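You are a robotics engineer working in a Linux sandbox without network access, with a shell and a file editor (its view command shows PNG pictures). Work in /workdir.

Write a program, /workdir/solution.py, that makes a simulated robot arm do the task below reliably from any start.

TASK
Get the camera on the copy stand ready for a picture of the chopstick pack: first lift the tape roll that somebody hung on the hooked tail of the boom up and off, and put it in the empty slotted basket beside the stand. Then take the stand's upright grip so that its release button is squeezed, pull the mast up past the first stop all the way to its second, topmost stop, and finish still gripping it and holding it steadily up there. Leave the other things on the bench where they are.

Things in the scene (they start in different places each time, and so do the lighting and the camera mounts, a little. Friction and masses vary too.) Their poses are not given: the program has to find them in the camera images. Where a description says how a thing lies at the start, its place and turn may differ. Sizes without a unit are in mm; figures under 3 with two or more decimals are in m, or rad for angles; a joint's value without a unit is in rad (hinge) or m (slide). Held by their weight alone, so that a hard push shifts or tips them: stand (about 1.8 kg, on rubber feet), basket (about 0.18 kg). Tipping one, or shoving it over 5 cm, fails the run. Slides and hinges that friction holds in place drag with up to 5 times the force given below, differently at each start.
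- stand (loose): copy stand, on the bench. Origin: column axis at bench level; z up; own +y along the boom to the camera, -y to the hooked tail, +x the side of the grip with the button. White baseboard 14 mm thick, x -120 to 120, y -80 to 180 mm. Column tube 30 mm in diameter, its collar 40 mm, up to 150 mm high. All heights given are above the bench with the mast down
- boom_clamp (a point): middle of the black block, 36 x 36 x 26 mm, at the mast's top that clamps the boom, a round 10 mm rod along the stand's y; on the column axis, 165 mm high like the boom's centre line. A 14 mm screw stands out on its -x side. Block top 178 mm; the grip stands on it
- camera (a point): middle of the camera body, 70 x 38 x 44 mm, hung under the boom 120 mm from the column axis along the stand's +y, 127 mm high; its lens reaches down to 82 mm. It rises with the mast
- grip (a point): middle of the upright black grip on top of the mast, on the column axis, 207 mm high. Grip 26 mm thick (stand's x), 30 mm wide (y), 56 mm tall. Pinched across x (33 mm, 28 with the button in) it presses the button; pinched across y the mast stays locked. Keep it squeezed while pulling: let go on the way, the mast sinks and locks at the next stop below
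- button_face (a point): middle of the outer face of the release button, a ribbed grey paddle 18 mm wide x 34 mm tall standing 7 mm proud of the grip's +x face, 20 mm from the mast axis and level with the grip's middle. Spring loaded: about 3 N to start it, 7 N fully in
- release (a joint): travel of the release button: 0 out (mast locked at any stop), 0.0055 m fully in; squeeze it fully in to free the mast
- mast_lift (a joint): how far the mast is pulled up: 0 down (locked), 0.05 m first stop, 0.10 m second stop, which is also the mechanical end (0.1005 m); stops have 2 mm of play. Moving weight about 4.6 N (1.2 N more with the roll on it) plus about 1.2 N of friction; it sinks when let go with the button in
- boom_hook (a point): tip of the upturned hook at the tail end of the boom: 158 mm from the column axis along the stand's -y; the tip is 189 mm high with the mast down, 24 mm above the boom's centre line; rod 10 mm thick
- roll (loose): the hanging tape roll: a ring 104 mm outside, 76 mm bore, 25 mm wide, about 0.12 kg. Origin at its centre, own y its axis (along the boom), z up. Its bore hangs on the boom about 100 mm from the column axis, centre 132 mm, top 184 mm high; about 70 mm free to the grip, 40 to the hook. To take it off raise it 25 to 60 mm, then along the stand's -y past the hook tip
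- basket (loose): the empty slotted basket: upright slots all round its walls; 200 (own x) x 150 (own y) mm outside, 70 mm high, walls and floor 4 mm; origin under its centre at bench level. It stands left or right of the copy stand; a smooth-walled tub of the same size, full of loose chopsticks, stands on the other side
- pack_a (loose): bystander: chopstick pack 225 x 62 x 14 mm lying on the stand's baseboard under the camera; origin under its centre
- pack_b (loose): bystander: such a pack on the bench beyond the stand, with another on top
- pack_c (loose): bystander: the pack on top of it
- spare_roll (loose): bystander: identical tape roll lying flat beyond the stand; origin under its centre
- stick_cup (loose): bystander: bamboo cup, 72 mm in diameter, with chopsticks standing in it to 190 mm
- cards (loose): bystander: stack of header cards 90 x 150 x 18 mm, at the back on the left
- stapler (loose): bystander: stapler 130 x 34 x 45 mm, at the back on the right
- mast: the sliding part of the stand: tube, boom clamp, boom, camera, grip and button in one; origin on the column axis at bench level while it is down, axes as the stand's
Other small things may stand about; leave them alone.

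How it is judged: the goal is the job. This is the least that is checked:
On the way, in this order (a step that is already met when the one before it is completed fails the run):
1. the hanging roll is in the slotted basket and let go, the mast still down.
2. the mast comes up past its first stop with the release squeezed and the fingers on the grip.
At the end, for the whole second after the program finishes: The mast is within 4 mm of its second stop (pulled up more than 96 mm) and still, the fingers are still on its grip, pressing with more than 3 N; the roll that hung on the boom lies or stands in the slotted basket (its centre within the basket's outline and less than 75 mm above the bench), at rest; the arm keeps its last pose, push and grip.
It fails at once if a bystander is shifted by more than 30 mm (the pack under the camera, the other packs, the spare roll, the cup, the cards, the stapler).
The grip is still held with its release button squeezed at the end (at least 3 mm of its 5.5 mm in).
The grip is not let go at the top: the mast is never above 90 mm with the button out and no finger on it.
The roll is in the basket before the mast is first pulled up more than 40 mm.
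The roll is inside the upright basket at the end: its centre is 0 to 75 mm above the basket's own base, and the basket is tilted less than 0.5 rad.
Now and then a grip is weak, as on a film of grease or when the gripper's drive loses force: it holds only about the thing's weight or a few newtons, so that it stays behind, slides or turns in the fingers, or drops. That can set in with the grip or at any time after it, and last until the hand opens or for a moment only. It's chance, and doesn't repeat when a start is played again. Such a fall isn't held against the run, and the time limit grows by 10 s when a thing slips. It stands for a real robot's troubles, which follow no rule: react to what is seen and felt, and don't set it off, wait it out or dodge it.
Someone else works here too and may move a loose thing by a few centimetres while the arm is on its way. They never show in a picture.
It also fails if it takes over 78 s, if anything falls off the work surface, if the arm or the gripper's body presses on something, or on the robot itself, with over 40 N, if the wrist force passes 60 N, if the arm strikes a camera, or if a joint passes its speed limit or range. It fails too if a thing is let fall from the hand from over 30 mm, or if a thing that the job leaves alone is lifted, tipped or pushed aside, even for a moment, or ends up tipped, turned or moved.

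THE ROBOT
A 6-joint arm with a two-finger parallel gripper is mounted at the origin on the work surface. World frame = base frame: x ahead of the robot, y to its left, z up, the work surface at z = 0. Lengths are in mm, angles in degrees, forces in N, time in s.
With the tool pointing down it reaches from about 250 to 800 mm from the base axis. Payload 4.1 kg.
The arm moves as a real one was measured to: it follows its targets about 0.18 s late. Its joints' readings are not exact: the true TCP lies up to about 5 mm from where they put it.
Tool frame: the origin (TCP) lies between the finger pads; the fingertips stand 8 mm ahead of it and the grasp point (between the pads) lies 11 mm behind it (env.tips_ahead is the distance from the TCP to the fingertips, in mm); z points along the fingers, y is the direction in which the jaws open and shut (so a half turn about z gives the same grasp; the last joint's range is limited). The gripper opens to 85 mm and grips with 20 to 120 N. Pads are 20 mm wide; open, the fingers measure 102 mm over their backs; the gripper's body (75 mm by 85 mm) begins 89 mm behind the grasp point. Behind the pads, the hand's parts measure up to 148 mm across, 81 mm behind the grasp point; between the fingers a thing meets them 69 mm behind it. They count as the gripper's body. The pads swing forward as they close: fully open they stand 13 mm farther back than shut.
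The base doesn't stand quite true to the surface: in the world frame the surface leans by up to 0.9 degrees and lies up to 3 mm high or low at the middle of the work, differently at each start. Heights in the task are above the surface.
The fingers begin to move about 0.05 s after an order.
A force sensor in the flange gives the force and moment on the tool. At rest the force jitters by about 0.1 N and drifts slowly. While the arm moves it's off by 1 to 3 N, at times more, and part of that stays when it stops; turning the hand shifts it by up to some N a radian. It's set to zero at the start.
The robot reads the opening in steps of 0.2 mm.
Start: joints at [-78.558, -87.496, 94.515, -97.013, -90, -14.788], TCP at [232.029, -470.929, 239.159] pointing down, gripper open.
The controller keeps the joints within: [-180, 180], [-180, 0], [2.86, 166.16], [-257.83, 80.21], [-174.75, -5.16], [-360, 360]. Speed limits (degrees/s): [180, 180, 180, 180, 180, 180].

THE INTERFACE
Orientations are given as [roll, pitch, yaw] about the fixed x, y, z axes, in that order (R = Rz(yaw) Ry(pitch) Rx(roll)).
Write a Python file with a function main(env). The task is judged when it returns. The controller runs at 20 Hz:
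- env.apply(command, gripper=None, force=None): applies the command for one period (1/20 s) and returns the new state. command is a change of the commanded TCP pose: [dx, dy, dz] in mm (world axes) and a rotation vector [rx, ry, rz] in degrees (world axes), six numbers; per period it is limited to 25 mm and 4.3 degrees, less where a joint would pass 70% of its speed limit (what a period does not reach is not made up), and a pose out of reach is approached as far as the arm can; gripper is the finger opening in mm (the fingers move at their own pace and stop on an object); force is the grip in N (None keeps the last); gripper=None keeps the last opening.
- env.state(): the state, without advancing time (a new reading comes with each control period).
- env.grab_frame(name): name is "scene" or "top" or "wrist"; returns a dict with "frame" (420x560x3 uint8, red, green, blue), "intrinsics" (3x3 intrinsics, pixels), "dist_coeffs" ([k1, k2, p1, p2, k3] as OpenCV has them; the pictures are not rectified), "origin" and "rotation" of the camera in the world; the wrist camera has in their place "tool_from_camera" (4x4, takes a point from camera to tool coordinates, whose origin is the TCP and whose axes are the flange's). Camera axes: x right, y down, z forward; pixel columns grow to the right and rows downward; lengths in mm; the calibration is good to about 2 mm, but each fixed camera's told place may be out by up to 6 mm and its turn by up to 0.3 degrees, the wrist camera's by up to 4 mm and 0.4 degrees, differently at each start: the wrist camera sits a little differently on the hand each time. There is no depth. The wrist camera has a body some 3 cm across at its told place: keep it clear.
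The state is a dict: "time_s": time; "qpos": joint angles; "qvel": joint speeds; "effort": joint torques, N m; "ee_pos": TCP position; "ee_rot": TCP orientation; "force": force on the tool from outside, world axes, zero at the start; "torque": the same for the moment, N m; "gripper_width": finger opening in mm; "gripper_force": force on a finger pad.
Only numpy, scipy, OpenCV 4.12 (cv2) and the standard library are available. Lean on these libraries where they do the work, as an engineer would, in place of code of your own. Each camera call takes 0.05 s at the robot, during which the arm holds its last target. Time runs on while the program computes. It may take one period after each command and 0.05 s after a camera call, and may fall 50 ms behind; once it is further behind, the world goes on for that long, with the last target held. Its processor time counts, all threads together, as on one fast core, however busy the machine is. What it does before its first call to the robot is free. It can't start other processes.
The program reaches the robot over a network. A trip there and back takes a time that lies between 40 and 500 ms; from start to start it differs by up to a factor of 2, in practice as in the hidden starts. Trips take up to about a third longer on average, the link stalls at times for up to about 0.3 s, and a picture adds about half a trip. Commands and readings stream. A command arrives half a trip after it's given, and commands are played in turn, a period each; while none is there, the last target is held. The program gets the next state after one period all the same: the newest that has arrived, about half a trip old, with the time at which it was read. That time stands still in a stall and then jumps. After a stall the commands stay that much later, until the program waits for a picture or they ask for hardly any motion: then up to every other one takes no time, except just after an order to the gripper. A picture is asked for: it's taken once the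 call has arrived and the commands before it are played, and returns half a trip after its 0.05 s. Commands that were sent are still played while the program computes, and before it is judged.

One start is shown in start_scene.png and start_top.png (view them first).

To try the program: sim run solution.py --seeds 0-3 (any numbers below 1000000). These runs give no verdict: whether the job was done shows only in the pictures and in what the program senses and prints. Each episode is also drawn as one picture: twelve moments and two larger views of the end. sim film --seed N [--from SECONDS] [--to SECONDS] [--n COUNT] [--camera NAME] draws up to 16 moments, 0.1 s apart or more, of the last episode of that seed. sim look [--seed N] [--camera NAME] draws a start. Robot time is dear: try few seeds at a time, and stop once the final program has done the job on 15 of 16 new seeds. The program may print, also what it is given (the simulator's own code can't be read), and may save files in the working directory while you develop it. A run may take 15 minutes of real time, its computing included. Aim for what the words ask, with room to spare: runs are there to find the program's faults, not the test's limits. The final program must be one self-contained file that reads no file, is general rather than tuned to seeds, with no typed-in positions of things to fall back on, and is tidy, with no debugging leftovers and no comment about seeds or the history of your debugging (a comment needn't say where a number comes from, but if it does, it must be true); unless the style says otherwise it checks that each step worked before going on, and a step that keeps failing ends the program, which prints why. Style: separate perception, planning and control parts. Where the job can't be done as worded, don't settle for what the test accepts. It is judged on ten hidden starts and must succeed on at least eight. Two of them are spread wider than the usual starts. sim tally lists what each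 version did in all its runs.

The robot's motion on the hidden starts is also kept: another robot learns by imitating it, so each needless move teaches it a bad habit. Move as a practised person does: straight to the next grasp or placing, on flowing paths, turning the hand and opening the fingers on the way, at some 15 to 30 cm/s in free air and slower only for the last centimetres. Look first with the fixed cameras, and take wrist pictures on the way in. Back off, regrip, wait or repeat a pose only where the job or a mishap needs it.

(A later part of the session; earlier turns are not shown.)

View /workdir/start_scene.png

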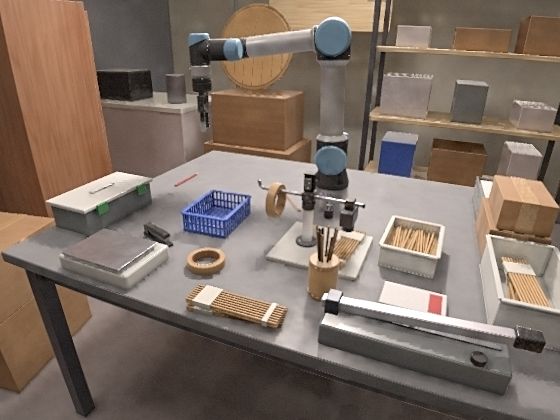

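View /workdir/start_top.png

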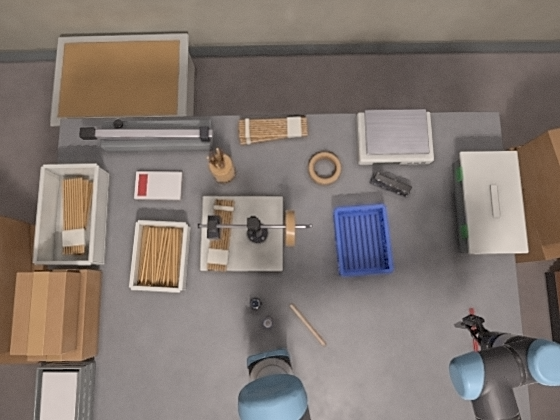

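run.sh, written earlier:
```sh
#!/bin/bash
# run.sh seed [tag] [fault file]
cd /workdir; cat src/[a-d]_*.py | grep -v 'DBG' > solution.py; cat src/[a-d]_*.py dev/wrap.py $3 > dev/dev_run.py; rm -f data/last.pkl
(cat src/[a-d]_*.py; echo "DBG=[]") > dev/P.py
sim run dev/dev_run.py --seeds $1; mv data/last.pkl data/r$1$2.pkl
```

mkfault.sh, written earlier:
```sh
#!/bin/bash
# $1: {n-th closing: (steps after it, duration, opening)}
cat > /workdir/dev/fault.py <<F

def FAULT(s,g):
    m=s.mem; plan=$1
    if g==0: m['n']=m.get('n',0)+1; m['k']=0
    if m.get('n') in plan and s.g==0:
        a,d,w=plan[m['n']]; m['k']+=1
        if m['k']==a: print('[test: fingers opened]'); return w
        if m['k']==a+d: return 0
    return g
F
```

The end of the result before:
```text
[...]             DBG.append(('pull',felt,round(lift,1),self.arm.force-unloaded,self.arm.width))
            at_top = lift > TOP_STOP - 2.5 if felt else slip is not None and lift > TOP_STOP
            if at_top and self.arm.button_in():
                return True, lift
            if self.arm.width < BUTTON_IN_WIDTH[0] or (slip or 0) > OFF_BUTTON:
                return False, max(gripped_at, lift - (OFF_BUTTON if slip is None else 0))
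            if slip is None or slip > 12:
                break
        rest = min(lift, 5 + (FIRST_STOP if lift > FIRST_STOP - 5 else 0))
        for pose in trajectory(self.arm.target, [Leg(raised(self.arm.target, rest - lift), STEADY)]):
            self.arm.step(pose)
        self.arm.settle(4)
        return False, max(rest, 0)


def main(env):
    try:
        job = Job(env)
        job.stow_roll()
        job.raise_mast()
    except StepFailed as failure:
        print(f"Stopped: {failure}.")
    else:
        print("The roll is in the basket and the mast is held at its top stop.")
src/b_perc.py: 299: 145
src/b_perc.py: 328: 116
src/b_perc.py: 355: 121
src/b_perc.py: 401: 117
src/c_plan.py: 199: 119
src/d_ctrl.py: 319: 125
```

```bash
cd /workdir; PYTHONPATH=dev python3 - <<'E'
from ed import edit
edit('b_perc',
"    along = places[np.argmax([outline_strength(wrist, image, roll_rims(hanging_roll(stand, y))) for y in places])]\n",
"    along = max(places, key=lambda y: outline_strength(wrist, image, roll_rims(hanging_roll(stand, y))))\n",
'''lambda shift: [roll_rims(roll_in_world(slid(shift), hand))],
                                     (across''','''model, (across''',
"    image = roll_map(wrist)\n    best,","    def model(shift):\n        return [roll_rims(roll_in_world(slid(shift), hand))]\n\n    image = roll_map(wrist)\n    best,","best_share > 0.9:","best_share > 0.85:",
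"    return (sample(cv2.dilate(view.tan, np.ones((7, 7), np.uint8)), view.project(rings)) > TAN_LEVEL).mean(1).max() > 0.6",
"    tan = cv2.dilate(view.tan, np.ones((7, 7), np.uint8))\n    return (sample(tan, view.project(rings)) > TAN_LEVEL).mean(1).max() > 0.6",
"    guesses = []\n    for tilt, azimuth in [(0, 0), *product((25, 45, 62, 77), range(0, 360, 30)), *product((90,), range(0, 180, 12))]:",
"    # Slide the silhouette of each attitude over the picture, then polish the best three.\n    leaning, standing = product((25, 45, 62, 77), range(0, 360, 30)), product((90,), range(0, 180, 12))\n    guesses = []\n    for tilt, azimuth in [(0, 0), *leaning, *standing]:",
"    return sample(cv2.distanceTransform(bare, cv2.DIST_L2, 3), top.project(points)) * top.pixel_size(points[0, 0])",
"    distance = cv2.distanceTransform(bare, cv2.DIST_L2, 3)\n    return sample(distance, top.project(points)) * top.pixel_size(points[0, 0])",
"(235,)), box(across, (-15,), np.arange(200, 235)),\n","(235,)),  # the grip's top,\n                         box(across, (-15,), np.arange(200, 235)),  # its near face\n",
"(168,))])\n","(168,))])  # and the screw\n",
"def roll_map(view):\n",'def roll_map(view):\n    """High where the picture has the roll\'s colour."""\n',
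"def wrist_view(shot, state, mount_error):\n",'def wrist_view(shot, state, mount_error):\n    """The wrist picture placed in the world, with the hand\'s own parts masked."""\n')
edit('c_plan',"    lifted, free = (shifted(pose, stand.world([0, y, ROLL_ON_BOOM[2] + 52]) - roll.centre) for y in (along, past_hook))",
"    lifted, free = (shifted(pose, stand.world([0, y, ROLL_ON_BOOM[2] + 52]) - roll.centre)\n                    for y in (along, past_hook))",
"[(top + side * heading(level) - 10 * UP, level, abs(side) / 5) for side in (0, -25, 25)]",
"[(top + side * heading(level) + height * UP, level, abs(side) / 5 + height)\n                   for side, height in ((0, -10), (-25, -10), (25, -10), (0, 2))]",
("        options = [(roll.centre + (ROLL_RADIUS","    poses = np.array([hand_pose(spot"),'''        wall = (ROLL_RADIUS + BORE_RADIUS) / 2
        options = [(roll.centre + wall * (out - (out @ roll.axis) * roll.axis) + 2 * UP, bearing(out) + 90, 0)
                   for out in heading(level + np.arange(0, 360, 20 if tilt < 15 else 180))]
''')
edit('d_ctrl',
"OFF_BUTTON = 32","LOOSE_WIDTH = 36.0  # the squeeze is off, but a pad still rests on the button\nOFF_BUTTON = 32",
'''    def button_in(self):
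        return BUTTON_IN_WIDTH[0] < self.width < BUTTON_IN_WIDTH[1] and self.state["gripper_force"] > 12
''','''    def firm(self):
        return self.state["gripper_force"] > SQUEEZE / 2

    def button_in(self):
        return self.firm() and BUTTON_IN_WIDTH[0] < self.width < BUTTON_IN_WIDTH[1]
''',
("    def close(self):","    def release"),'''    def close(self, opening):
        """Shut the fingers on a thing; if the squeeze is weak, open them to `opening` and try once more."""
        for attempt in range(2):
            if attempt:
                self.release(opening)
            self.step(opening=0)
            for _ in range(16):
                if self.empty() or self.firm():
                    return
                self.step()

''',
("    def stow_roll","    def see_roll_on_boom"),'''    def stow_roll(self):
        """Put the roll in the basket; ends with the hand above the stand's grip."""
        roll = self.see_roll_on_boom() or self.seek_roll(may_hang=False)
        for _ in range(ATTEMPTS):
            held = self.pick_up(roll)
            held = held and self.carry(held)
            if held and self.set_down(held):
                return
            print("The roll isn't seen in the basket; looking for it.")
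            roll = self.seek_roll(may_hang=not held and on_boom(roll, self.layout.stand))
            if in_basket(roll, self.layout.basket):
                self.travel(plan_mast_view(self.layout.stand, 0), GRIP_OPENING)
                return
        raise StepFailed("the roll could not be brought into the basket")

''',
("    def spot_roll","            rise = Leg"),'''    def spot_roll(self, searched):
        """Where the fixed cameras see the roll once it has stopped rolling (or None), and their pictures."""
        previous = None
        for _ in range(8):
            views = {name: self.look_from(name) for name in self.first_views}
            place = spot_fallen_roll(views.values(), self.first_views.values(), searched)
            if place is None or (previous is not None and np.linalg.norm((place - previous)[:2]) < 12):
                break
            previous = place
        return place, views

    def seek_roll(self, may_hang):
        """Find a roll that got away: still on the boom, or wherever it fell."""
        lost_over = np.r_[self.arm.position[:2], ROLL_WIDTH]
        searched = []
        for attempt in range(ATTEMPTS):
            if attempt == 2:  # the arm may be hiding it from the fixed cameras
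                self.travel(self.start_pose, ROLL_OPENING)
                searched.clear()
            place, views = self.spot_roll(searched)
            self.layout.basket = find_basket(views["top"]) or self.layout.basket  # it may have been knocked
            if may_hang and (place is None or roll_shows_on_boom(views["scene"], self.layout.stand)):
                may_hang, roll = False, self.see_roll_on_boom()
                if roll:
                    return roll
            place = lost_over if place is None else place
''',
"            self.arm.close()\n            if not","            self.arm.close(opening)\n            if not",
"                self.arm.close()\n","                self.arm.close(GRIP_OPENING)\n",
'''            grasp, opening = plan_fallen_grasp(roll, self.layout,
                                               partial(free_room, self.first_views["top"]), self.arm.target[3])
''','''            room_at = partial(free_room, self.first_views["top"])
            grasp, opening = plan_fallen_grasp(roll, self.layout, room_at, self.arm.target[3])
''',
"        for _ in range(ATTEMPTS):\n            legs = plan_lift_off","        for attempt in range(ATTEMPTS):\n            legs = plan_lift_off","), CARRY_HEIGHT)","), CARRY_HEIGHT + 40 * attempt)",
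("        place = plan_set_down(held, self.layout, self.arm.target[3])\n        self.arm.move(plan_descent(place, 85)","        self.arm.release(ROLL_OPENING)"),'''        for speed in (STEADY, SLOW):
            place = plan_set_down(held, self.layout, self.arm.target[3])
            self.arm.move(plan_descent(place, 85, speed), within=4, loaded=True)
            if self.arm.empty() or self.arm.target[2] < place[2] + 15:
                break
            held = self.carry(held)
            if not held:
                return False
        else:
            raise StepFailed("something keeps the roll from the basket's floor")
''',
"    def raise_mast(self):\n",'    def raise_mast(self):\n        """Take the grip and hold the mast at its top stop; returns the measured lift."""\n',
"                if reached:\n                    return\n","                if reached:\n                    return lift\n",
"            self.arm.move([Leg(raised(self.arm.target, plan_mast_view(self.layout.stand, highest)[2] - self.arm.target[2]))])",
"            above = plan_mast_view(self.layout.stand, highest)[2]\n            self.arm.move([Leg(raised(self.arm.target, above - self.arm.target[2]))])",
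'''            if not self.arm.button_in():
                break
            felt = self.arm.pull(self.layout.stand.axes[:, 2], max(TOP_STOP - lift, 0), unloaded)
''','''            felt = self.arm.button_in() and self.arm.pull(self.layout.stand.axes[:, 2],
                                                          max(TOP_STOP - lift, 0), unloaded)
''',
("            if slip is None or slip > 12:","        for pose in traj"),'''            if lift > NEAR_TOP and not self.arm.button_in():  # it may be latched, and must not be let go here
                self.arm.release(LOOSE_WIDTH)
                self.arm.close(LOOSE_WIDTH)
            elif slip is None or slip > 12 or not self.arm.button_in():
                break
        if lift > NEAR_TOP and not self.arm.button_in():
            raise StepFailed("the fingers no longer squeeze the button with the mast at the top")
        rest = min(lift, 5 + (FIRST_STOP if lift > FIRST_STOP - 5 else 0))
''',"return False, max(rest, 0)","return False, max(lift, 0)",
"STRETCH = 2.5","NEAR_TOP = TOP_STOP - 6\nSTRETCH = 2.5",
"        job.raise_mast()","        lift = job.raise_mast()",
'print("The roll is in the basket and the mast is held at its top stop.")','print(f"The roll is in the basket and the mast is held {lift:.1f} mm up with its button in.")')
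E
awk 'length>112 && !/DBG/{print FILENAME": "FNR": "length}' src/*.py
dev/mkfault.sh '{1:(17,4,34),3:(33,200,31)}'; dev/run.sh 4 f dev/fault.py; python3 dev/log.py 4f -3.6 99 2
```

```text
src/c_plan.py: 181: 115
src/c_plan.py: 209: 113
seed 4: ran (22.02 s, 0.47 s of it while the program computed)
  peaks (forces smoothed over 0.04 s; joint_speed as a share of its limit): {'wrist_N': 13.58, 'joint_speed': 0.47}
  printed:
    [test: fingers opened]
    The roll slipped out of the fingers.
    The roll isn't seen in the basket; looking for it.
    [test: fingers opened]
    The roll is in the basket and the mast is held 99.8 mm up with its button in.
    stand [584.    39.66   0.   -19.47   0.     0.  ] [1.] None
    basket [ 519.14 -406.47    0.     -2.28] [1.] 18.0
    cup [756. 242.   0.] 1.5 1.42
    stand [591.93  42.43   2.59 -18.62   0.     0.  ] [1.] None
    stand [591.75  42.06   3.2  -18.69  -0.66   0.18] [1.   0.95] 0.0
    roll [-102.82   -0.02    0.29] [1.] 0.95
    spot [530. -50.  50.] 686.0
    spot [ 780. -160.   15.] 641.0
    spot [ 780. -170.   15.] 594.0
    basket [ 518.84 -405.69    0.     -1.69] [0.9] 14.0
    stand [591.54  42.12   2.89 -18.82  -0.66   0.18] [0.97] None
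    stand [591.54  42.07   3.27 -18.79  -0.71   0.21] [0.97 1.  ] 0.0
    roll [-104.19    0.25    0.33] [1.] 0.97
    held [-1.67 -0.16 -4.76] [1.]
    basket [ 526.9  -407.17    1.89   -1.14] [0.98] 15.0
    inbasket 3916
    stand [593.13  42.35   2.53 -18.78  -0.71   0.21] [1.] None
    stand [593.07  42.44   2.65 -18.81  -0.43  -0.12] [1.   0.94] 0.0
    slip 1.25 0.92
    pull False 100.8 [ 4.17 -1.62 -5.1 ] 30.929
    slip 3.0 0.98
    pull True 99.8 [-2.14 -0.4  -8.16] 25.609999999999996
seed 4 drawn, picture: /workdir/pics/film_22_4.png
1 run
[('top', 0.14), ('scene', 0.49), ('wrist', 0.67), ('wrist', 3.33), ('top', 6.12), ('scene', 6.31), ('top', 6.49), ('scene', 6.67), ('top', 6.86), ('scene', 7.03), ('wrist', 8.4), ('wrist', 12.27), ('top', 16.12), ('wrist', 16.4), ('wrist', 18.0), ('wrist', 19.59), ('wrist', 20.68)]
16.96 [ 593.4   43.7  205.6 -108.8] [ 0.3  0.1 43.1] F [-0.6  4.4  2.1] T [ 1.6  0.1 -0.1] 58.0 57.9 0
17.05 [ 593.4   43.7  197.7 -108.8] [ 0.3 -0.  35.7] F [0.7 5.1 1.1] T [ 1.6  0.2 -0.2] 58.0 57.9 0
17.16 [ 593.4   43.7  196.6 -108.8] [ 0.2 -0.  20.3] F [-0.8  4.5  0.6] T [ 1.5  0.  -0.1] 58.0 57.9 0
17.26 [ 593.4   43.7  196.6 -108.8] [ 0. -0.  9.] F [-0.2  3.6 -0.2] T [ 1.5 -0.  -0.1] 58.0 57.9 0
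17.36 [ 593.4   43.7  196.6 -108.8] [-0.1  0.   3.2] F [-0.4  4.7  0.5] T [ 1.7  0.  -0.1] 58.0 57.9 0
17.46 [ 593.4   43.7  196.6 -108.8] [-0.   0.   1.1] F [-0.1  3.6  0.3] T [ 1.5 -0.1 -0.1] 0 57.9 0
17.56 [ 593.4   43.7  196.6 -108.8] [-0.   0.   0.4] F [0.2 4.6 0.7] T [ 1.7 -0.1 -0.2] 0 57.9 0
17.66 [ 593.4   43.7  196.6 -108.8] [-0.   0.   0.1] F [0.2 4.6 0.5] T [ 1.8 -0.2 -0.3] 0 44.5 0
17.76 [ 593.4   43.7  196.6 -108.8] [ 0.7 -0.2  0.6] F [6.6 2.3 7. ] T [ -4.1 -17.3   0.1] 0 29.7 3
18.04 [ 593.4   43.7  199.6 -108.8] [ 0.4 -0.1 -1.9] F [-3.   4.1 10.6] T [-0.4  4.6  0.3] 0 26.0 40
18.14 [ 593.4   43.7  207.4 -108.8] [ 0.4 -0.2 -9.7] F [-3.   4.2  9.3] T [-0.5  3.4  0.4] 0 26.0 40
18.25 [ 593.3   43.9  221.9 -108.8] [  0.1  -0.2 -23.6] F [  2.4   3.5 -10.8] T [ -1.8 -15.5   0.2] 0 25.8 40
18.35 [ 593.3   44.   236.6 -108.8] [ -0.   -0.3 -33.4] F [  2.6   2.6 -12.2] T [ -2.  -16.6   0.2] 0 25.8 41
18.45 [ 593.3   44.1  251.3 -108.8] [  0.   -0.3 -37.7] F [  0.3   4.1 -10.4] T [ -1.7 -13.8   0.3] 0 25.8 41
18.55 [ 593.3   44.2  266.1 -108.8] [  0.1  -0.3 -39.3] F [ -0.3   3.1 -10.8] T [ -2.4 -11.8   0.3] 0 25.8 41
18.65 [ 593.2   44.3  280.8 -108.8] [  0.2  -0.4 -39.8] F [ -0.1   3.8 -10.7] T [ -2.7 -11.4   0.3] 0 25.8 41
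18.74 [ 593.2   44.3  293.2 -108.8] [  0.2  -0.4 -38.9] F [  0.8   3.5 -11. ] T [ -3.3 -11.6   0.2] 0 25.8 41
18.85 [ 593.2   44.4  297.7 -108.8] [  0.3  -0.3 -27.5] F [  1.    2.9 -12. ] T [ -4.2 -12.    0.4] 0 25.8 41
18.95 [ 593.2   44.3  298.3 -108.8] [  0.3  -0.3 -15.1] F [ 1.3  2.2 -9.7] T [ -4.6 -11.9   0.4] 0 25.8 41
19.05 [ 593.2   44.3  298.9 -108.8] [ 0.3 -0.2 -7.3] F [ 1.8  2.6 -9.5] T [ -4.6 -13.9   0.4] 0 25.8 40
19.15 [ 593.3   44.3  299.5 -108.8] [ 0.2 -0.2 -4. ] F [ 2.3  3.1 -9.5] T [ -4.1 -14.8   0.2] 0 25.8 40
19.24 [ 593.3   44.3  300.1 -108.8] [ 0.1 -0.1 -3. ] F [ 2.   3.4 -9.8] T [ -3.8 -15.4   0.2] 0 25.8 40
19.35 [ 593.3   44.3  300.2 -108.8] [ 0.1 -0.1 -2. ] F [ 3.4  3.1 -9.2] T [ -4.1 -16.3  -0.1] 0 26.4 27
19.64 [ 593.3   44.3  300.2 -108.8] [ 0.2 -0.2 -0.4] F [ 3.9  2.9 -4.8] T [ -2.6 -11.1  -0.2] 36.0 30.9 2
19.74 [ 593.3   44.3  300.2 -108.8] [ 0.2 -0.2 -0.4] F [ 3.2  3.  -4.3] T [-2.3 -9.8 -0.1] 36.0 31.5 2
19.83 [ 593.3   44.3  300.2 -108.8] [ 0.1 -0.2 -0.3] F [ 2.2  3.2 -2.7] T [-1.4 -7.  -0.3] 0 36.1 1
19.94 [ 593.3   44.3  300.2 -108.8] [ 0.1 -0.2 -0.2] F [ 3.   3.2 -1.6] T [-2.1 -8.6 -0.3] 0 35.5 2
20.04 [ 593.3   44.3  300.2 -108.8] [-0.3  0.  -0.2] F [-4.6  4.6 -1.8] T [1.5 8.1 0. ] 0 25.6 43
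20.14 [ 593.3   44.3  300.3 -108.8] [-0.3  0.  -0.3] F [-4.5  4.6 -2.1] T [0.8 7.1 0.1] 0 25.6 43
20.24 [ 593.3   44.3  300.9 -108.8] [-0.3  0.  -0.9] F [-5.   4.3 -2.2] T [0.9 7.5 0. ] 0 25.6 43
20.33 [ 593.3   44.3  301.5 -108.8] [-0.3  0.  -1.5] F [-4.4  4.4 -3.3] T [0.7 5.9 0. ] 0 25.6 43
20.44 [ 593.3   44.3  302.1 -108.8] [-0.3  0.  -2. ] F [-2.5  4.6 -7.7] T [0.2 0.4 0.1] 0 25.6 42
```

```bash
cd /workdir; PYTHONPATH=dev python3 - <<'E'
from ed import edit
edit('b_perc',"def find_cup(top, scene):","def find_cup(top, scene, stand):",
"    ring = heading(","    footprint = np.vstack([BOARD_TOP, HOOK])[:, :2]\n    places = places[box_distance(stand.local(places)[:, :2], footprint) > 25]\n    ring = heading(",
"for height in (20, 55, 90)","for height in (35, 60, 85)","> 1.5 * TAN_LEVEL).mean(1)","> 1.3 * TAN_LEVEL).mean(1)")
bd='''def box_distance(points, corners):
    """Distance of points from an axis-aligned box, negative inside it."""
    beyond = np.maximum(corners.min(0) - points, points - corners.max(0))
    return np.linalg.norm(np.maximum(beyond, 0), axis=-1) + np.minimum(beyond.max(-1), 0)


'''
edit('a_head',"def heading(degrees):\n",bd+'def heading(degrees):\n    """Level unit vector(s) at a yaw."""\n')
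edit('c_plan',bd,"",
("    \"\"\"For each hand pose, the gap","def plan_transfer"),'''    """For each hand pose, the two gaps from the points that move with it to the stand and the cup."""
    points = carried_along(body, poses)
    by_stand = layout.stand.local(points)
    parts = (PACK, COLUMN, BLOCK, SCREW, BOOM, HOOK, CAMERA, CAMERA_CLAMP, GRIP, BUTTON)
    return np.c_[np.min([box_distance(by_stand, part) for part in parts], axis=(0, 2)),
                 box_distance(layout.cup.local(points), CUP).min(1)]


''',
("    wanted = min(","def plan_descent"),'''    wanted = np.minimum(CLEARANCE, clearance(layout, body, np.array([start, goal])).min(0) - 3)
    plans = [[Leg(via, FAST, 90) for via in route] + [Leg(goal)] for route in routes]
    paths = [evenly_spaced(path_points(start, legs)[0], 12) for legs in plans]
    spare = np.full(len(plans), -np.inf)
    for i in np.argsort([len(path) for path in paths], kind="stable"):
        spare[i] = (clearance(layout, body, paths[i]) - wanted).min()
        if spare[i] >= 0:
            break
    return plans[spare.argmax()]


''',"clearance(layout, shaft, poses),","clearance(layout, shaft, poses).min(1),",
"    fingers = room_at(carried_along(box((-10, 10), np.linspace(-1, 1, 7) * (opening / 2 + 8), (0,)), poses)).min(1)",
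"    span = box((-10, 10), np.linspace(-1, 1, 7) * (opening / 2 + 8), (0,))\n    fingers = room_at(carried_along(span, poses)).min(1)")
edit('d_ctrl',"find_cup(**self.first_views)",'find_cup(top, self.first_views["scene"], stand)',"TOP_STOP - 2.5 if felt","TOP_STOP - 2 if felt")
E
awk 'length>112 && !/DBG/{print FILENAME": "FNR": "$0}' src/*.py; (cat src/[a-d]_*.py; echo "DBG=[]") > dev/P.py
sed -i "s/find_cup(t,sc)/find_cup(t,sc,find_stand(t))/; s/'111f')/'111f','4f')/; s/range(10)/range(1)/" dev/t11.py; python3 dev/t11.py | grep cup; python3 dev/t12.py; sed -n '/^def plan_fallen/,$p' src/c_plan.py
```

```text
src/c_plan.py: 204:     return np.vstack([hand_points(ROLL_OPENING), roll_rims(held, count=20), roll_rims(held, 28, 8), held.centre])
0 ('cup', array([636., 178.,   0.]), 1.9, 1.61)
1f ('cup', array([756., 258.,   0.]), 2.0, 1.6)
2 ('cup', array([740., 250.,   0.]), 1.95, 1.36)
3g ('cup', array([764., 194.,   0.]), 1.95, 1.53)
5 ('cup', array([756., 218.,   0.]), 1.92, 1.62)
6f ('cup', array([772., 194.,   0.]), 1.83, 1.28)
7f ('cup', array([748., 194.,   0.]), 2.0, 1.43)
111f ('cup', array([732., 170.,   0.]), 1.9, 1.41)
4f ('cup', array([748., 242.,   0.]), 1.78, 1.57)
[578.6 189.5   0.   47.5] [ 389.7 -448.2    0.   -17.6] [719.2 123.1] [ 56.7  -2.3 -44.5 545.6  26.   30.9   7. ]
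cl1 cl2 cl3 cl4 cl5 wall roll step turn rmin rmax zmax dyaw dyaw2 T cpu
[[ 50.   -2.3 -44.5  14.5  14.5  19.3   5.9  14.    1.6 255.6 412.3 210.  -90.    0.    6.1   0.4]
 [ 53.4   4.8  10.2  48.3  23.   22.9   6.3  14.2   2.2 287.5 518.4 210.   -1.5   0.    6.5   0.5]
 [ 58.7   9.   10.9 181.8  26.   38.6   9.   14.4   3.  440.2 649.9 240.    0.    0.    9.    0.9]
 [ 58.7   9.   11.3 365.2  29.2  43.5  12.5  14.5   4.  616.6 772.8 343.    0.    0.   10.6   1.2]
 [ 58.7   9.   11.3 545.6  30.1  43.9  12.5  14.5   4.1 703.3 858.7 343.   30.    0.   11.2   1.4]]
def plan_fallen_grasp(roll, layout, room_at, yaw):
    """Hand pose and opening for a fallen roll: across its width if it stands, else across its wall."""
    stand, basket = layout.stand, layout.basket
    tilt = np.degrees(np.arccos(min(abs(roll.axis[2]), 1)))
    level = bearing(roll.axis) + 90
    if tilt > 55:
        slope = np.cross(roll.axis, heading(level))
        top = roll.centre + 40 * np.sign(slope[2]) * slope
        opening = min(85.0, ROLL_OPENING + 90 - tilt)
        options = [(top + side * heading(level) + height * UP, level, abs(side) / 5 + height)
                   for side, height in ((0, -10), (-25, -10), (25, -10), (0, 2))]
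    else:
        opening = 40.0
        wall = (ROLL_RADIUS + BORE_RADIUS) / 2
        options = [(roll.centre + wall * (out - (out @ roll.axis) * roll.axis) + 2 * UP, bearing(out) + 90, 0)
                   for out in heading(level + np.arange(0, 360, 20 if tilt < 15 else 180))]
    poses = np.array([hand_pose(spot, nearest_half_turn(turn, yaw)) for spot, turn, _ in options])
    over_board = box_distance(stand.local(poses[:, :3])[:, :2], BOARD_TOP[:, :2]) < opening / 2 + 10
    lowest = bench_height(stand, roll.centre) + 15 + over_board * BOARD_TOP[0, 2]
    shallow = np.maximum(lowest - poses[:, 2], 0)
    poses[:, 2] += shallow
    body = hand_points(opening)
    shaft = np.vstack([body + height * UP for height in range(0, 200, 20)])
    to_basket = box_distance(basket.local(carried_along(body, poses)), np.vstack([BASKET, BASKET_RIM])).min(1)
    gap = np.minimum(clearance(layout, shaft, poses).min(1), to_basket)
    span = box((-10, 10), np.linspace(-1, 1, 7) * (opening / 2 + 8), (0,))
    fingers = room_at(carried_along(span, poses)).min(1)
    flanks = room_at(carried_along(box((0,), (-74, 74), (0,)), poses)).min(1)
    best = np.argmax(3 * np.minimum(gap, 15) + np.minimum(fingers, 15) + 0.3 * np.minimum(flanks, 30)
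                     - shallow - 0.03 * np.abs(poses[:, 3] - yaw) - [penalty for *_, penalty in options])
    if gap[best] < 2 or not 250 < np.linalg.norm(poses[best, :2]) < 810:
        raise StepFailed("the roll fell where the hand cannot get at it")
    return poses[best], opening


def plan_lift_off(pose, held, stand):
    """First legs with the roll in hand: up from the bench, or up and out past the hook.

    On the boom it is raised near the most its bore allows, so that it still clears the
    hook if it sags in the fingers.
    """
    roll = roll_in_world(held, Frame(pose))
    if not on_boom(roll, stand):
        return [Leg(raised(pose, max(1, CARRY_HEIGHT - roll_rims(roll)[:, 2].min())), FAST, 25)]
    along = stand.local(roll.centre)[1]
    past_hook = HOOK[:, 1].min() - ROLL_WIDTH / 2 - 1.5 * CLEARANCE
    lifted, free = (shifted(pose, stand.world([0, y, ROLL_ON_BOOM[2] + 52]) - roll.centre)
                    for y in (along, past_hook))
    to_hook = along - ROLL_WIDTH / 2 - HOOK[:, 1].max()
    return [Leg(lifted, STEADY, np.clip(to_hook - 5, 0, 20)), Leg(free, FAST, 25)]


def load_points(held):
    """Points on the hand and the roll that it holds, the bore counted as solid."""
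    return np.vstack([hand_points(ROLL_OPENING), roll_rims(held, count=20), roll_rims(held, 28, 8), held.centre])


def plan_set_down(held, layout, yaw):
    """Hand pose that puts the held roll on the basket's floor, clear of walls and hook.

    It stops a few mm short: the arm is too stiff and too late to be stopped by touch.
    """
    stand, basket, body = layout.stand, layout.basket, load_points(held)
    options = box(np.arange(-36, 37, 12), np.arange(-45, 46, 15), np.arange(-90, 91, 30))
    centres = basket.world(np.c_[options[:, :2], np.full(len(options), BASKET_WALL)])
    centres[:, 2] = np.maximum(centres[:, 2], bench_height(stand, basket.origin))
    poses = np.c_[centres + UP * (4 - body[:, 2].min()), yaw + options[:, 2], np.zeros((len(options), 2))]
    poses[:, :2] += (centres - carried_along(held.centre[None], poses)[:, 0])[:, :2]
    points = basket.local(carried_along(body, poses))
    size = BASKET.max(0)
    to_wall = np.maximum((size[:2] - BASKET_WALL - np.abs(points[..., :2])).min(-1), points[..., 2] - size[2])
    footprint = stand.local(carried_along(body, poses)) * (1, 1, 0)
    to_stand = np.minimum(*(box_distance(footprint, part * (1, 1, 0)) for part in (BOOM, CAMERA)))
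    room = np.minimum(np.minimum(to_wall, to_stand).min(1), CLEARANCE)
    turning = 0.06 * np.abs(options[:, 2]) + 0.04 * np.abs(poses[:, 3] - plan_mast_grasp(stand, 0)[3])
    effort = 0.02 * np.linalg.norm(options[:, :2], axis=1) + turning
    return poses[np.argmax(room - effort)]


def plan_mast_grasp(stand, lift):
    """Pinch the grip across its button, the hand in line with the mast."""
    return hand_pose(stand.world(GRIP_MIDDLE + UP * (lift - 13)), stand.yaw - 90, stand.pose[4:])


def plan_mast_view(stand, lift):
    """On the way in to the grip, the fingertips some 25 mm above it."""
    return raised(plan_mast_grasp(stand, lift), 75)
```

```bash
cd /workdir; PYTHONPATH=dev python3 - <<'E'
from ed import edit
edit('c_plan',"    return np.vstack([hand_points(ROLL_OPENING), roll_rims(held, count=20), roll_rims(held, 28, 8), held.centre])",
"    roll = [roll_rims(held, count=20), roll_rims(held, 28, 8), held.centre]\n    return np.vstack([hand_points(ROLL_OPENING), *roll])",
"    if tilt > 55:\n","    if tilt > 55:  # each option is (TCP position, yaw, penalty)\n",
"    poses[:, 2] += shallow\n","    poses[:, 2] += shallow\n\n    # Take the option with the most room for the hand on its way down.\n")
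edit('d_ctrl',("    def settle","    def give_way"),'''    def settle(self, tolerance):
        """Wait for the hand to arrive; if it rests short, a command was cut, so count on from there."""
        began = self.state["time_s"]
        for _ in range(30):
            if self.lag() < tolerance:
                return
            self.step()
        if self.state["time_s"] > began + 1 and np.abs(self.state["qvel"]).max() < 0.5:
            self.target = hand_pose(self.position, nearest_half_turn(self.yaw, self.target[3]), self.target[4:])

''')
E
cat src/[a-d]_*.py | grep -v DBG > solution.py; wc -l solution.py; python3 -m pyflakes solution.py 2>&1 | head -3; python3 - <<'E'
import ast,re
s=open('/workdir/solution.py').read(); t=ast.parse(s)
names=[n.name for n in ast.walk(t) if isinstance(n,(ast.FunctionDef,ast.ClassDef))]+[n.id for n in ast.walk(t) if isinstance(n,ast.Name) and isinstance(n.ctx,ast.Store)]
print('unused:',[n for n in set(names) if len(re.findall(r'\b'+n+r'\b',s))<2])
E
sim run solution.py --seeds 1000-1003
```

```text
1219 solution.py
unused: ['main']
seed 1000: ran (18.31 s, 0.36 s of it while the program computed)
  peaks (forces smoothed over 0.04 s; joint_speed as a share of its limit): {'wrist_N': 15.38, 'joint_speed': 0.21}; upsets: ['basket was moved 30 mm at 8.0 s']
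  printed:
    The roll is in the basket and the mast is held 101.0 mm up with its button in.
seed 1001: ran (15.12 s, 0.36 s of it while the program computed)
  peaks (forces smoothed over 0.04 s; joint_speed as a share of its limit): {'wrist_N': 13.96, 'joint_speed': 0.59}; upsets: ['basket was moved 31 mm at 5.7 s']
  printed:
    The roll is in the basket and the mast is held 100.9 mm up with its button in.
seed 1002: ran (14.55 s, 0.35 s of it while the program computed)
  peaks (forces smoothed over 0.04 s; joint_speed as a share of its limit): {'wrist_N': 15.71, 'joint_speed': 0.53}
  printed:
    The roll is in the basket and the mast is held 100.9 mm up with its button in.
seed 1003: ran (16.1 s, 0.37 s of it while the program computed)
  peaks (forces smoothed over 0.04 s; joint_speed as a share of its limit): {'wrist_N': 18.76, 'joint_speed': 0.57}; upsets: ['basket was moved 34 mm at 1.8 s']
  printed:
    The roll is in the basket and the mast is held 100.7 mm up with its button in.
seed 1000 drawn, picture: /workdir/pics/film_26_1000.png
seed 1001 drawn, picture: /workdir/pics/film_26_1001.png
seed 1002 drawn, picture: /workdir/pics/film_26_1002.png
seed 1003 drawn, picture: /workdir/pics/film_26_1003.png
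4 run
```

```bash
cd /workdir; cat > dev/ends.py <<'E'
import sys,glob; sys.path.insert(0,'/workdir/dev')
from viz import *
ims=[]
for s in range(int(sys.argv[1]),int(sys.argv[2])+1):
    im=cv2.imread(sorted(glob.glob(f'/workdir/pics/film_*_{s}.png'))[-1])
    a=cv2.resize(im[450:650,940:1190],(375,300),interpolation=cv2.INTER_CUBIC); b=im[790:1090,690:1120]; c=cv2.resize(im[675:,170:430],(173,300))
    ims.append(cv2.putText(np.hstack([a,b,c]),str(s),(5,290),0,.7,(0,255,255),2))
grid(ims,2,'/workdir/m1.png')
E
python3 dev/ends.py 1000 1003
```

View /workdir/m1.png

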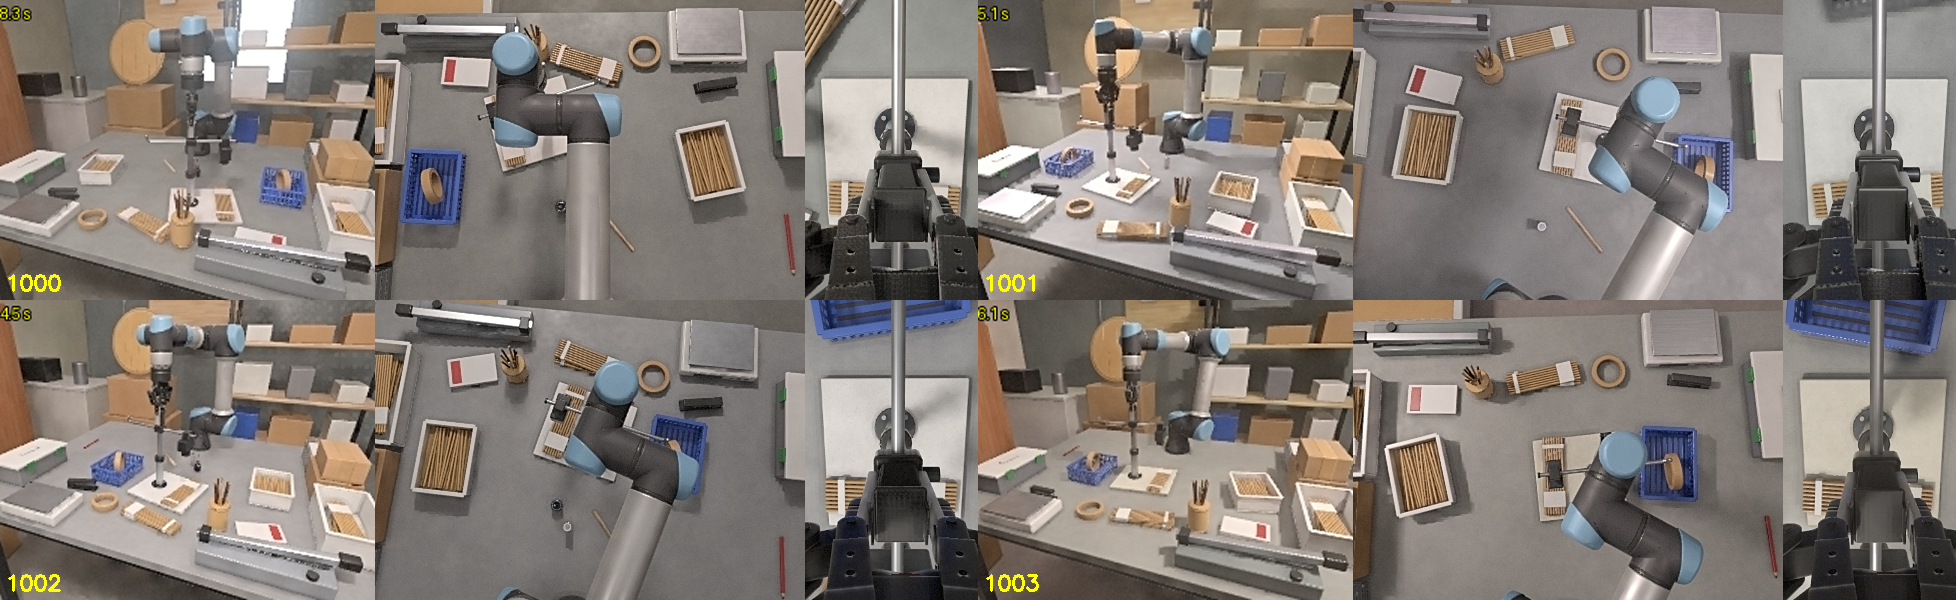

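```bash
cd /workdir; sim run solution.py --seeds 1004-1009 | grep -v drawn; python3 dev/ends.py 1004 1009
```

View /workdir/m1.png

```text
seed 1004: ran (13.99 s, 0.34 s of it while the program computed)
  peaks (forces smoothed over 0.04 s; joint_speed as a share of its limit): {'wrist_N': 14.02, 'joint_speed': 0.53}; upsets: ['basket was moved 32 mm at 3.3 s']
  printed:
    The roll is in the basket and the mast is held 100.9 mm up with its button in.
seed 1005: ran (18.37 s, 0.38 s of it while the program computed)
  peaks (forces smoothed over 0.04 s; joint_speed as a share of its limit): {'wrist_N': 15.31, 'joint_speed': 0.26}
  printed:
    The roll is in the basket and the mast is held 100.8 mm up with its button in.
seed 1006: ran (18.4 s, 0.37 s of it while the program computed)
  peaks (forces smoothed over 0.04 s; joint_speed as a share of its limit): {'wrist_N': 15.87, 'joint_speed': 0.23}; upsets: ['basket was moved 27 mm at 8.1 s']
  printed:
    The roll is in the basket and the mast is held 100.9 mm up with its button in.
seed 1007: ran (14.59 s, 0.41 s of it while the program computed)
  peaks (forces smoothed over 0.04 s; joint_speed as a share of its limit): {'wrist_N': 17.75, 'joint_speed': 0.54}; upsets: ['basket was moved 19 mm at 3.4 s']
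  printed:
    The roll is in the basket and the mast is held 100.9 mm up with its button in.
seed 1008: ran (15.72 s, 0.38 s of it while the program computed)
  peaks (forces smoothed over 0.04 s; joint_speed as a share of its limit): {'wrist_N': 18.59, 'joint_speed': 0.51}; upsets: ['basket was moved 19 mm at 6.0 s']
  printed:
    The roll is in the basket and the mast is held 101.1 mm up with its button in.
seed 1009: ran (15.55 s, 0.34 s of it while the program computed)
  peaks (forces smoothed over 0.04 s; joint_speed as a share of its limit): {'wrist_N': 18.42, 'joint_speed': 0.48}; upsets: ['basket was moved 32 mm at 5.9 s']
  printed:
    The roll is in the basket and the mast is held 101.0 mm up with its button in.
6 run
```

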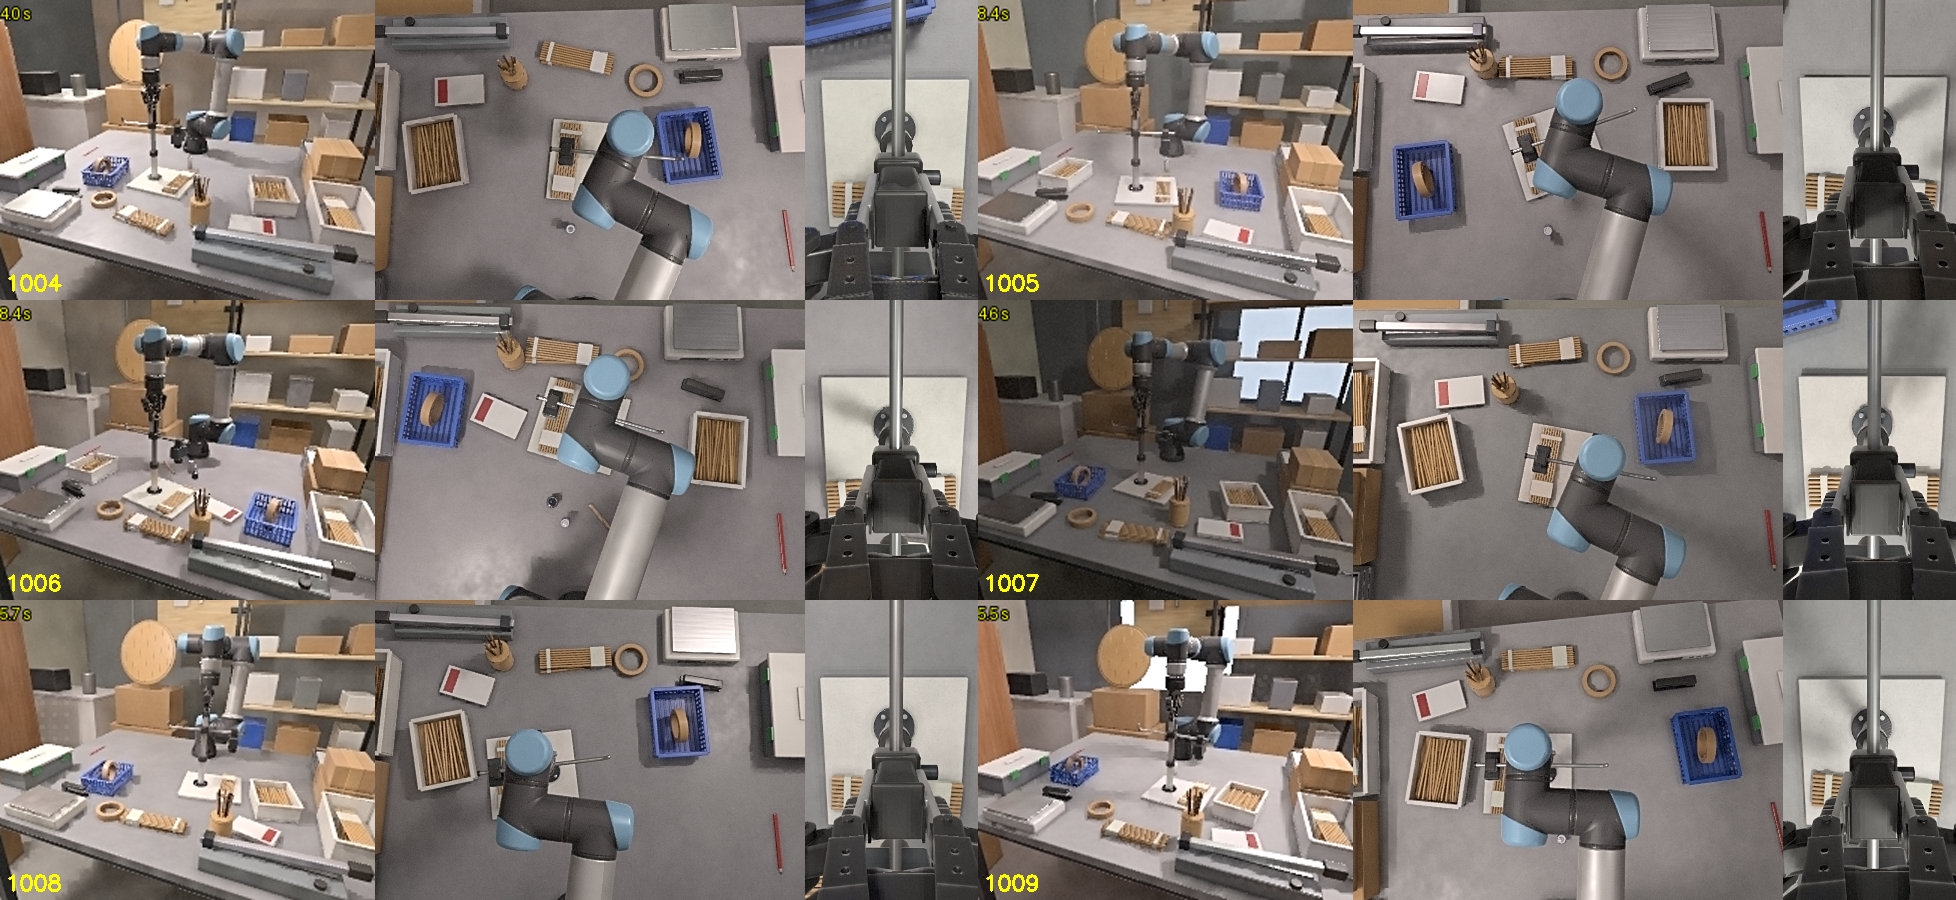

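```bash
cd /workdir; sim run solution.py --seeds 1010-1015 | grep -v drawn; python3 dev/ends.py 1010 1015; sim tally
```

View /workdir/m1.png

```text
seed 1010: ran (16.71 s, 0.31 s of it while the program computed)
  peaks (forces smoothed over 0.04 s; joint_speed as a share of its limit): {'wrist_N': 13.57, 'joint_speed': 0.24}
  printed:
    The roll is in the basket and the mast is held 101.0 mm up with its button in.
seed 1011: ran (16.65 s, 0.39 s of it while the program computed)
  peaks (forces smoothed over 0.04 s; joint_speed as a share of its limit): {'wrist_N': 13.94, 'joint_speed': 0.47}; upsets: ['basket was moved 32 mm at 6.6 s']
  printed:
    The roll is in the basket and the mast is held 101.1 mm up with its button in.
seed 1012: ran (16.81 s, 0.38 s of it while the program computed)
  peaks (forces smoothed over 0.04 s; joint_speed as a share of its limit): {'wrist_N': 20.28, 'joint_speed': 0.34}
  printed:
    The roll is in the basket and the mast is held 100.9 mm up with its button in.
seed 1013: ran (14.88 s, 0.35 s of it while the program computed)
  peaks (forces smoothed over 0.04 s; joint_speed as a share of its limit): {'wrist_N': 15.71, 'joint_speed': 0.53}; upsets: ['basket was moved 30 mm at 3.4 s']
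  printed:
    The roll is in the basket and the mast is held 101.0 mm up with its button in.
seed 1014: ran (18.59 s, 0.33 s of it while the program computed)
  peaks (forces smoothed over 0.04 s; joint_speed as a share of its limit): {'wrist_N': 15.6, 'joint_speed': 0.2}
  printed:
    The roll is in the basket and the mast is held 100.9 mm up with its button in.
seed 1015: ran (16.52 s, 0.3 s of it while the program computed)
  peaks (forces smoothed over 0.04 s; joint_speed as a share of its limit): {'wrist_N': 14.66, 'joint_speed': 0.52}; upsets: ['basket was moved 29 mm at 6.5 s']
  printed:
    The roll is in the basket and the mast is held 100.7 mm up with its button in.
6 run
versions 1-5: 11 runs
version 6, dev/dev_run.py: 1 runs, on seeds 1; peak wrist force 4 N, highest fall 87 mm, largest shift of a thing to be left alone 0 mm
version 7, dev/dev_run.py: 1 runs, on seeds 1; peak wrist force 15 N, highest fall 87 mm, largest shift of a thing to be left alone 1 mm
version 8, dev/dev_run.py: 1 runs, on seeds 7; peak wrist force 15 N, highest fall 0 mm, largest shift of a thing to be left alone 1 mm
version 9, dev/dev_run.py: 1 runs, on seeds 3; peak wrist force 37 N, highest fall 0 mm, largest shift of a thing to be left alone 11 mm
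version 10, dev/dev_run.py: 1 runs, on seeds 3; peak wrist force 18 N, highest fall 0 mm, largest shift of a thing to be left alone 2 mm
version 11, dev/dev_run.py: 1 runs, on seeds 111; peak wrist force 3 N, highest fall 39 mm, largest shift of a thing to be left alone 0 mm
version 12, dev/dev_run.py: 1 runs, on seeds 6; peak wrist force 62 N, highest fall 122 mm, largest shift of a thing to be left alone 2 mm
version 13, dev/dev_run.py: 1 runs, on seeds 111; peak wrist force 14 N, highest fall 47 mm, largest shift of a thing to be left alone 1 mm
version 14, dev/dev_run.py: 1 runs, on seeds 100; peak wrist force 28 N, highest fall 7 mm, largest shift of a thing to be left alone 1 mm
version 15, dev/dev_run.py: 1 runs, on seeds 6; peak wrist force 14 N, highest fall 121 mm, largest shift of a thing to be left alone 1 mm
version 16, dev/dev_run.py: 1 runs, on seeds 4; peak wrist force 14 N, highest fall 13 mm, largest shift of a thing to be left alone 1 mm
version 17, solution.py as it stands: 16 runs, on seeds 1000-1015; peak wrist force 20 N, highest fall 8 mm, largest shift of a thing to be left alone 2 mm
```

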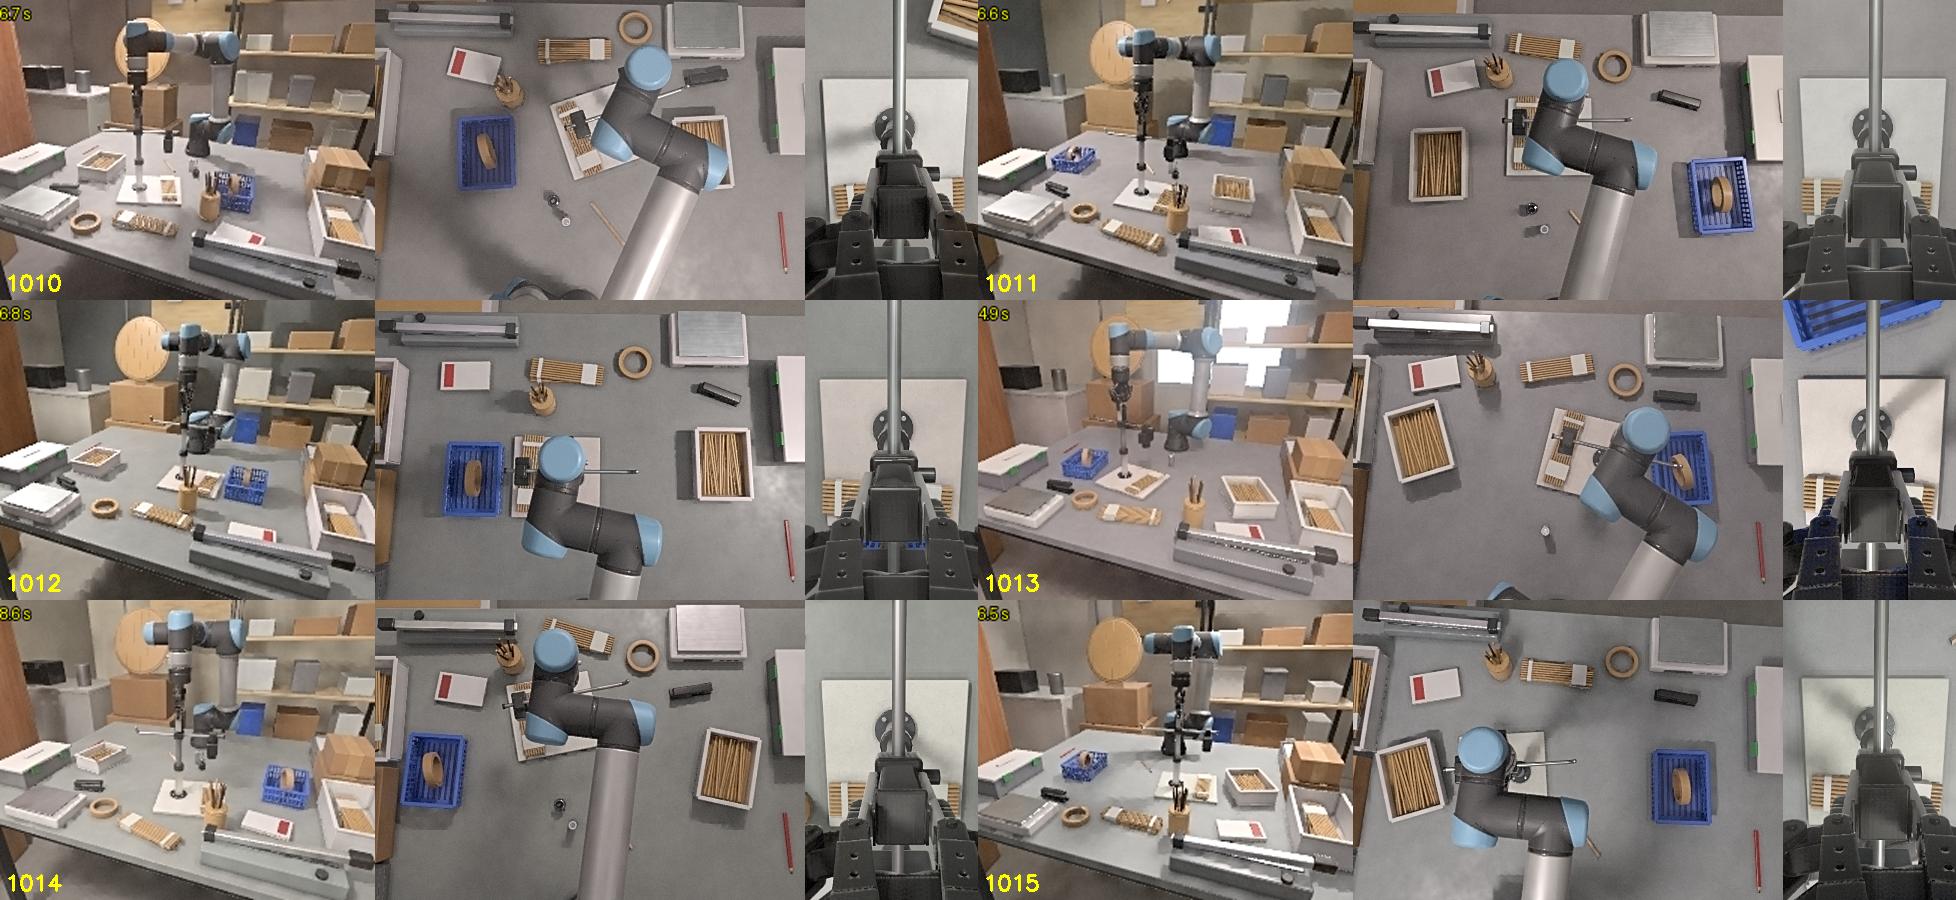

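```bash
cd /workdir; grep -niE 'DBG|seed|pickle|open\(|debug|TODO' solution.py; grep -nE '^(import|from) ' solution.py; python3 -c "import solution; print('imports ok')"; sim tally | tail -1; f=$(sim film --seed 1012 --from 15.5 --to 16.8 --n 4 --camera wrist | grep -o '/workdir/.*png'); cp $f m1.png
```

View /workdir/m1.png

```text
9:from collections import deque, namedtuple
10:from dataclasses import dataclass
11:from functools import partial
12:from itertools import product
14:import cv2
15:import numpy as np
16:from scipy.ndimage import gaussian_filter1d
17:from scipy.optimize import least_squares, minimize
18:from scipy.spatial.transform import Rotation
imports ok
version 17, solution.py as it stands: 16 runs, on seeds 1000-1015; peak wrist force 20 N, highest fall 8 mm, largest shift of a thing to be left alone 2 mm
```

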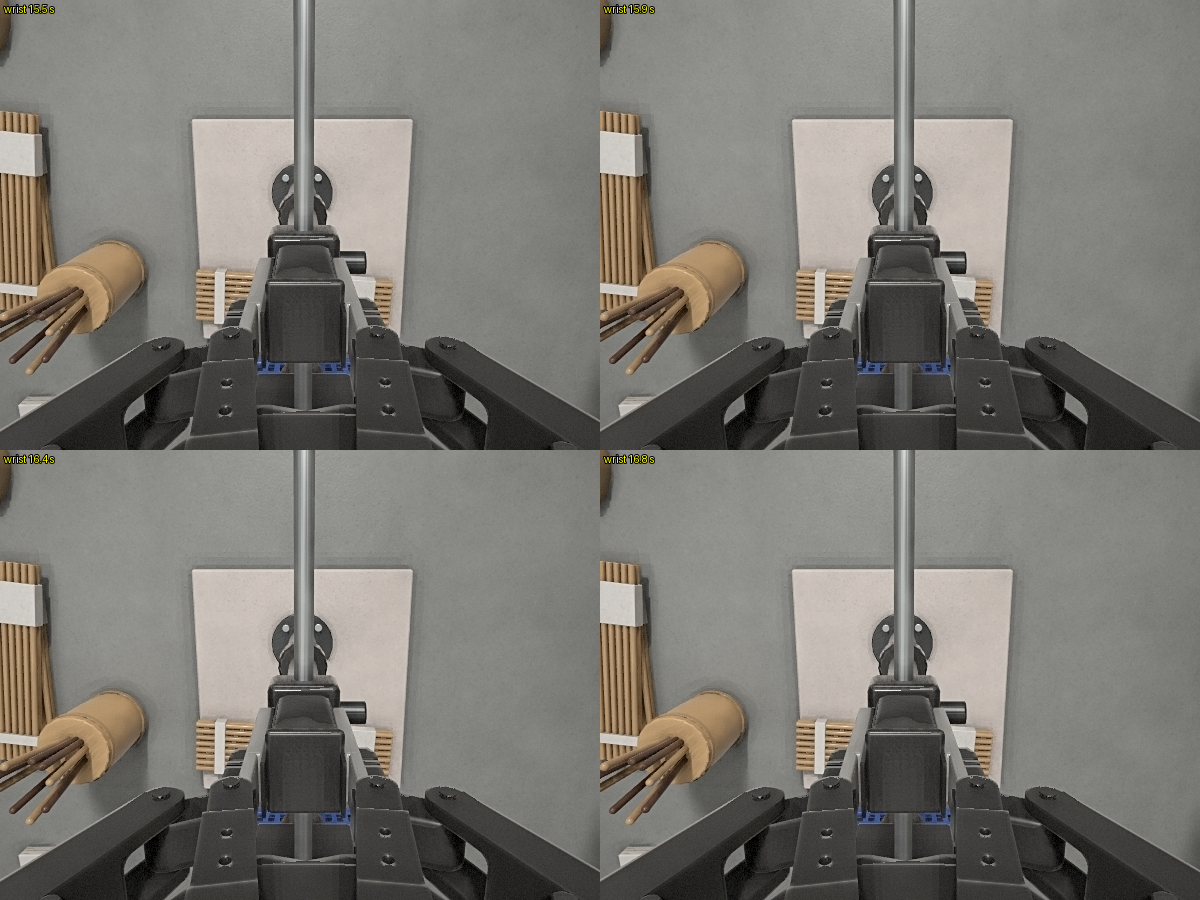

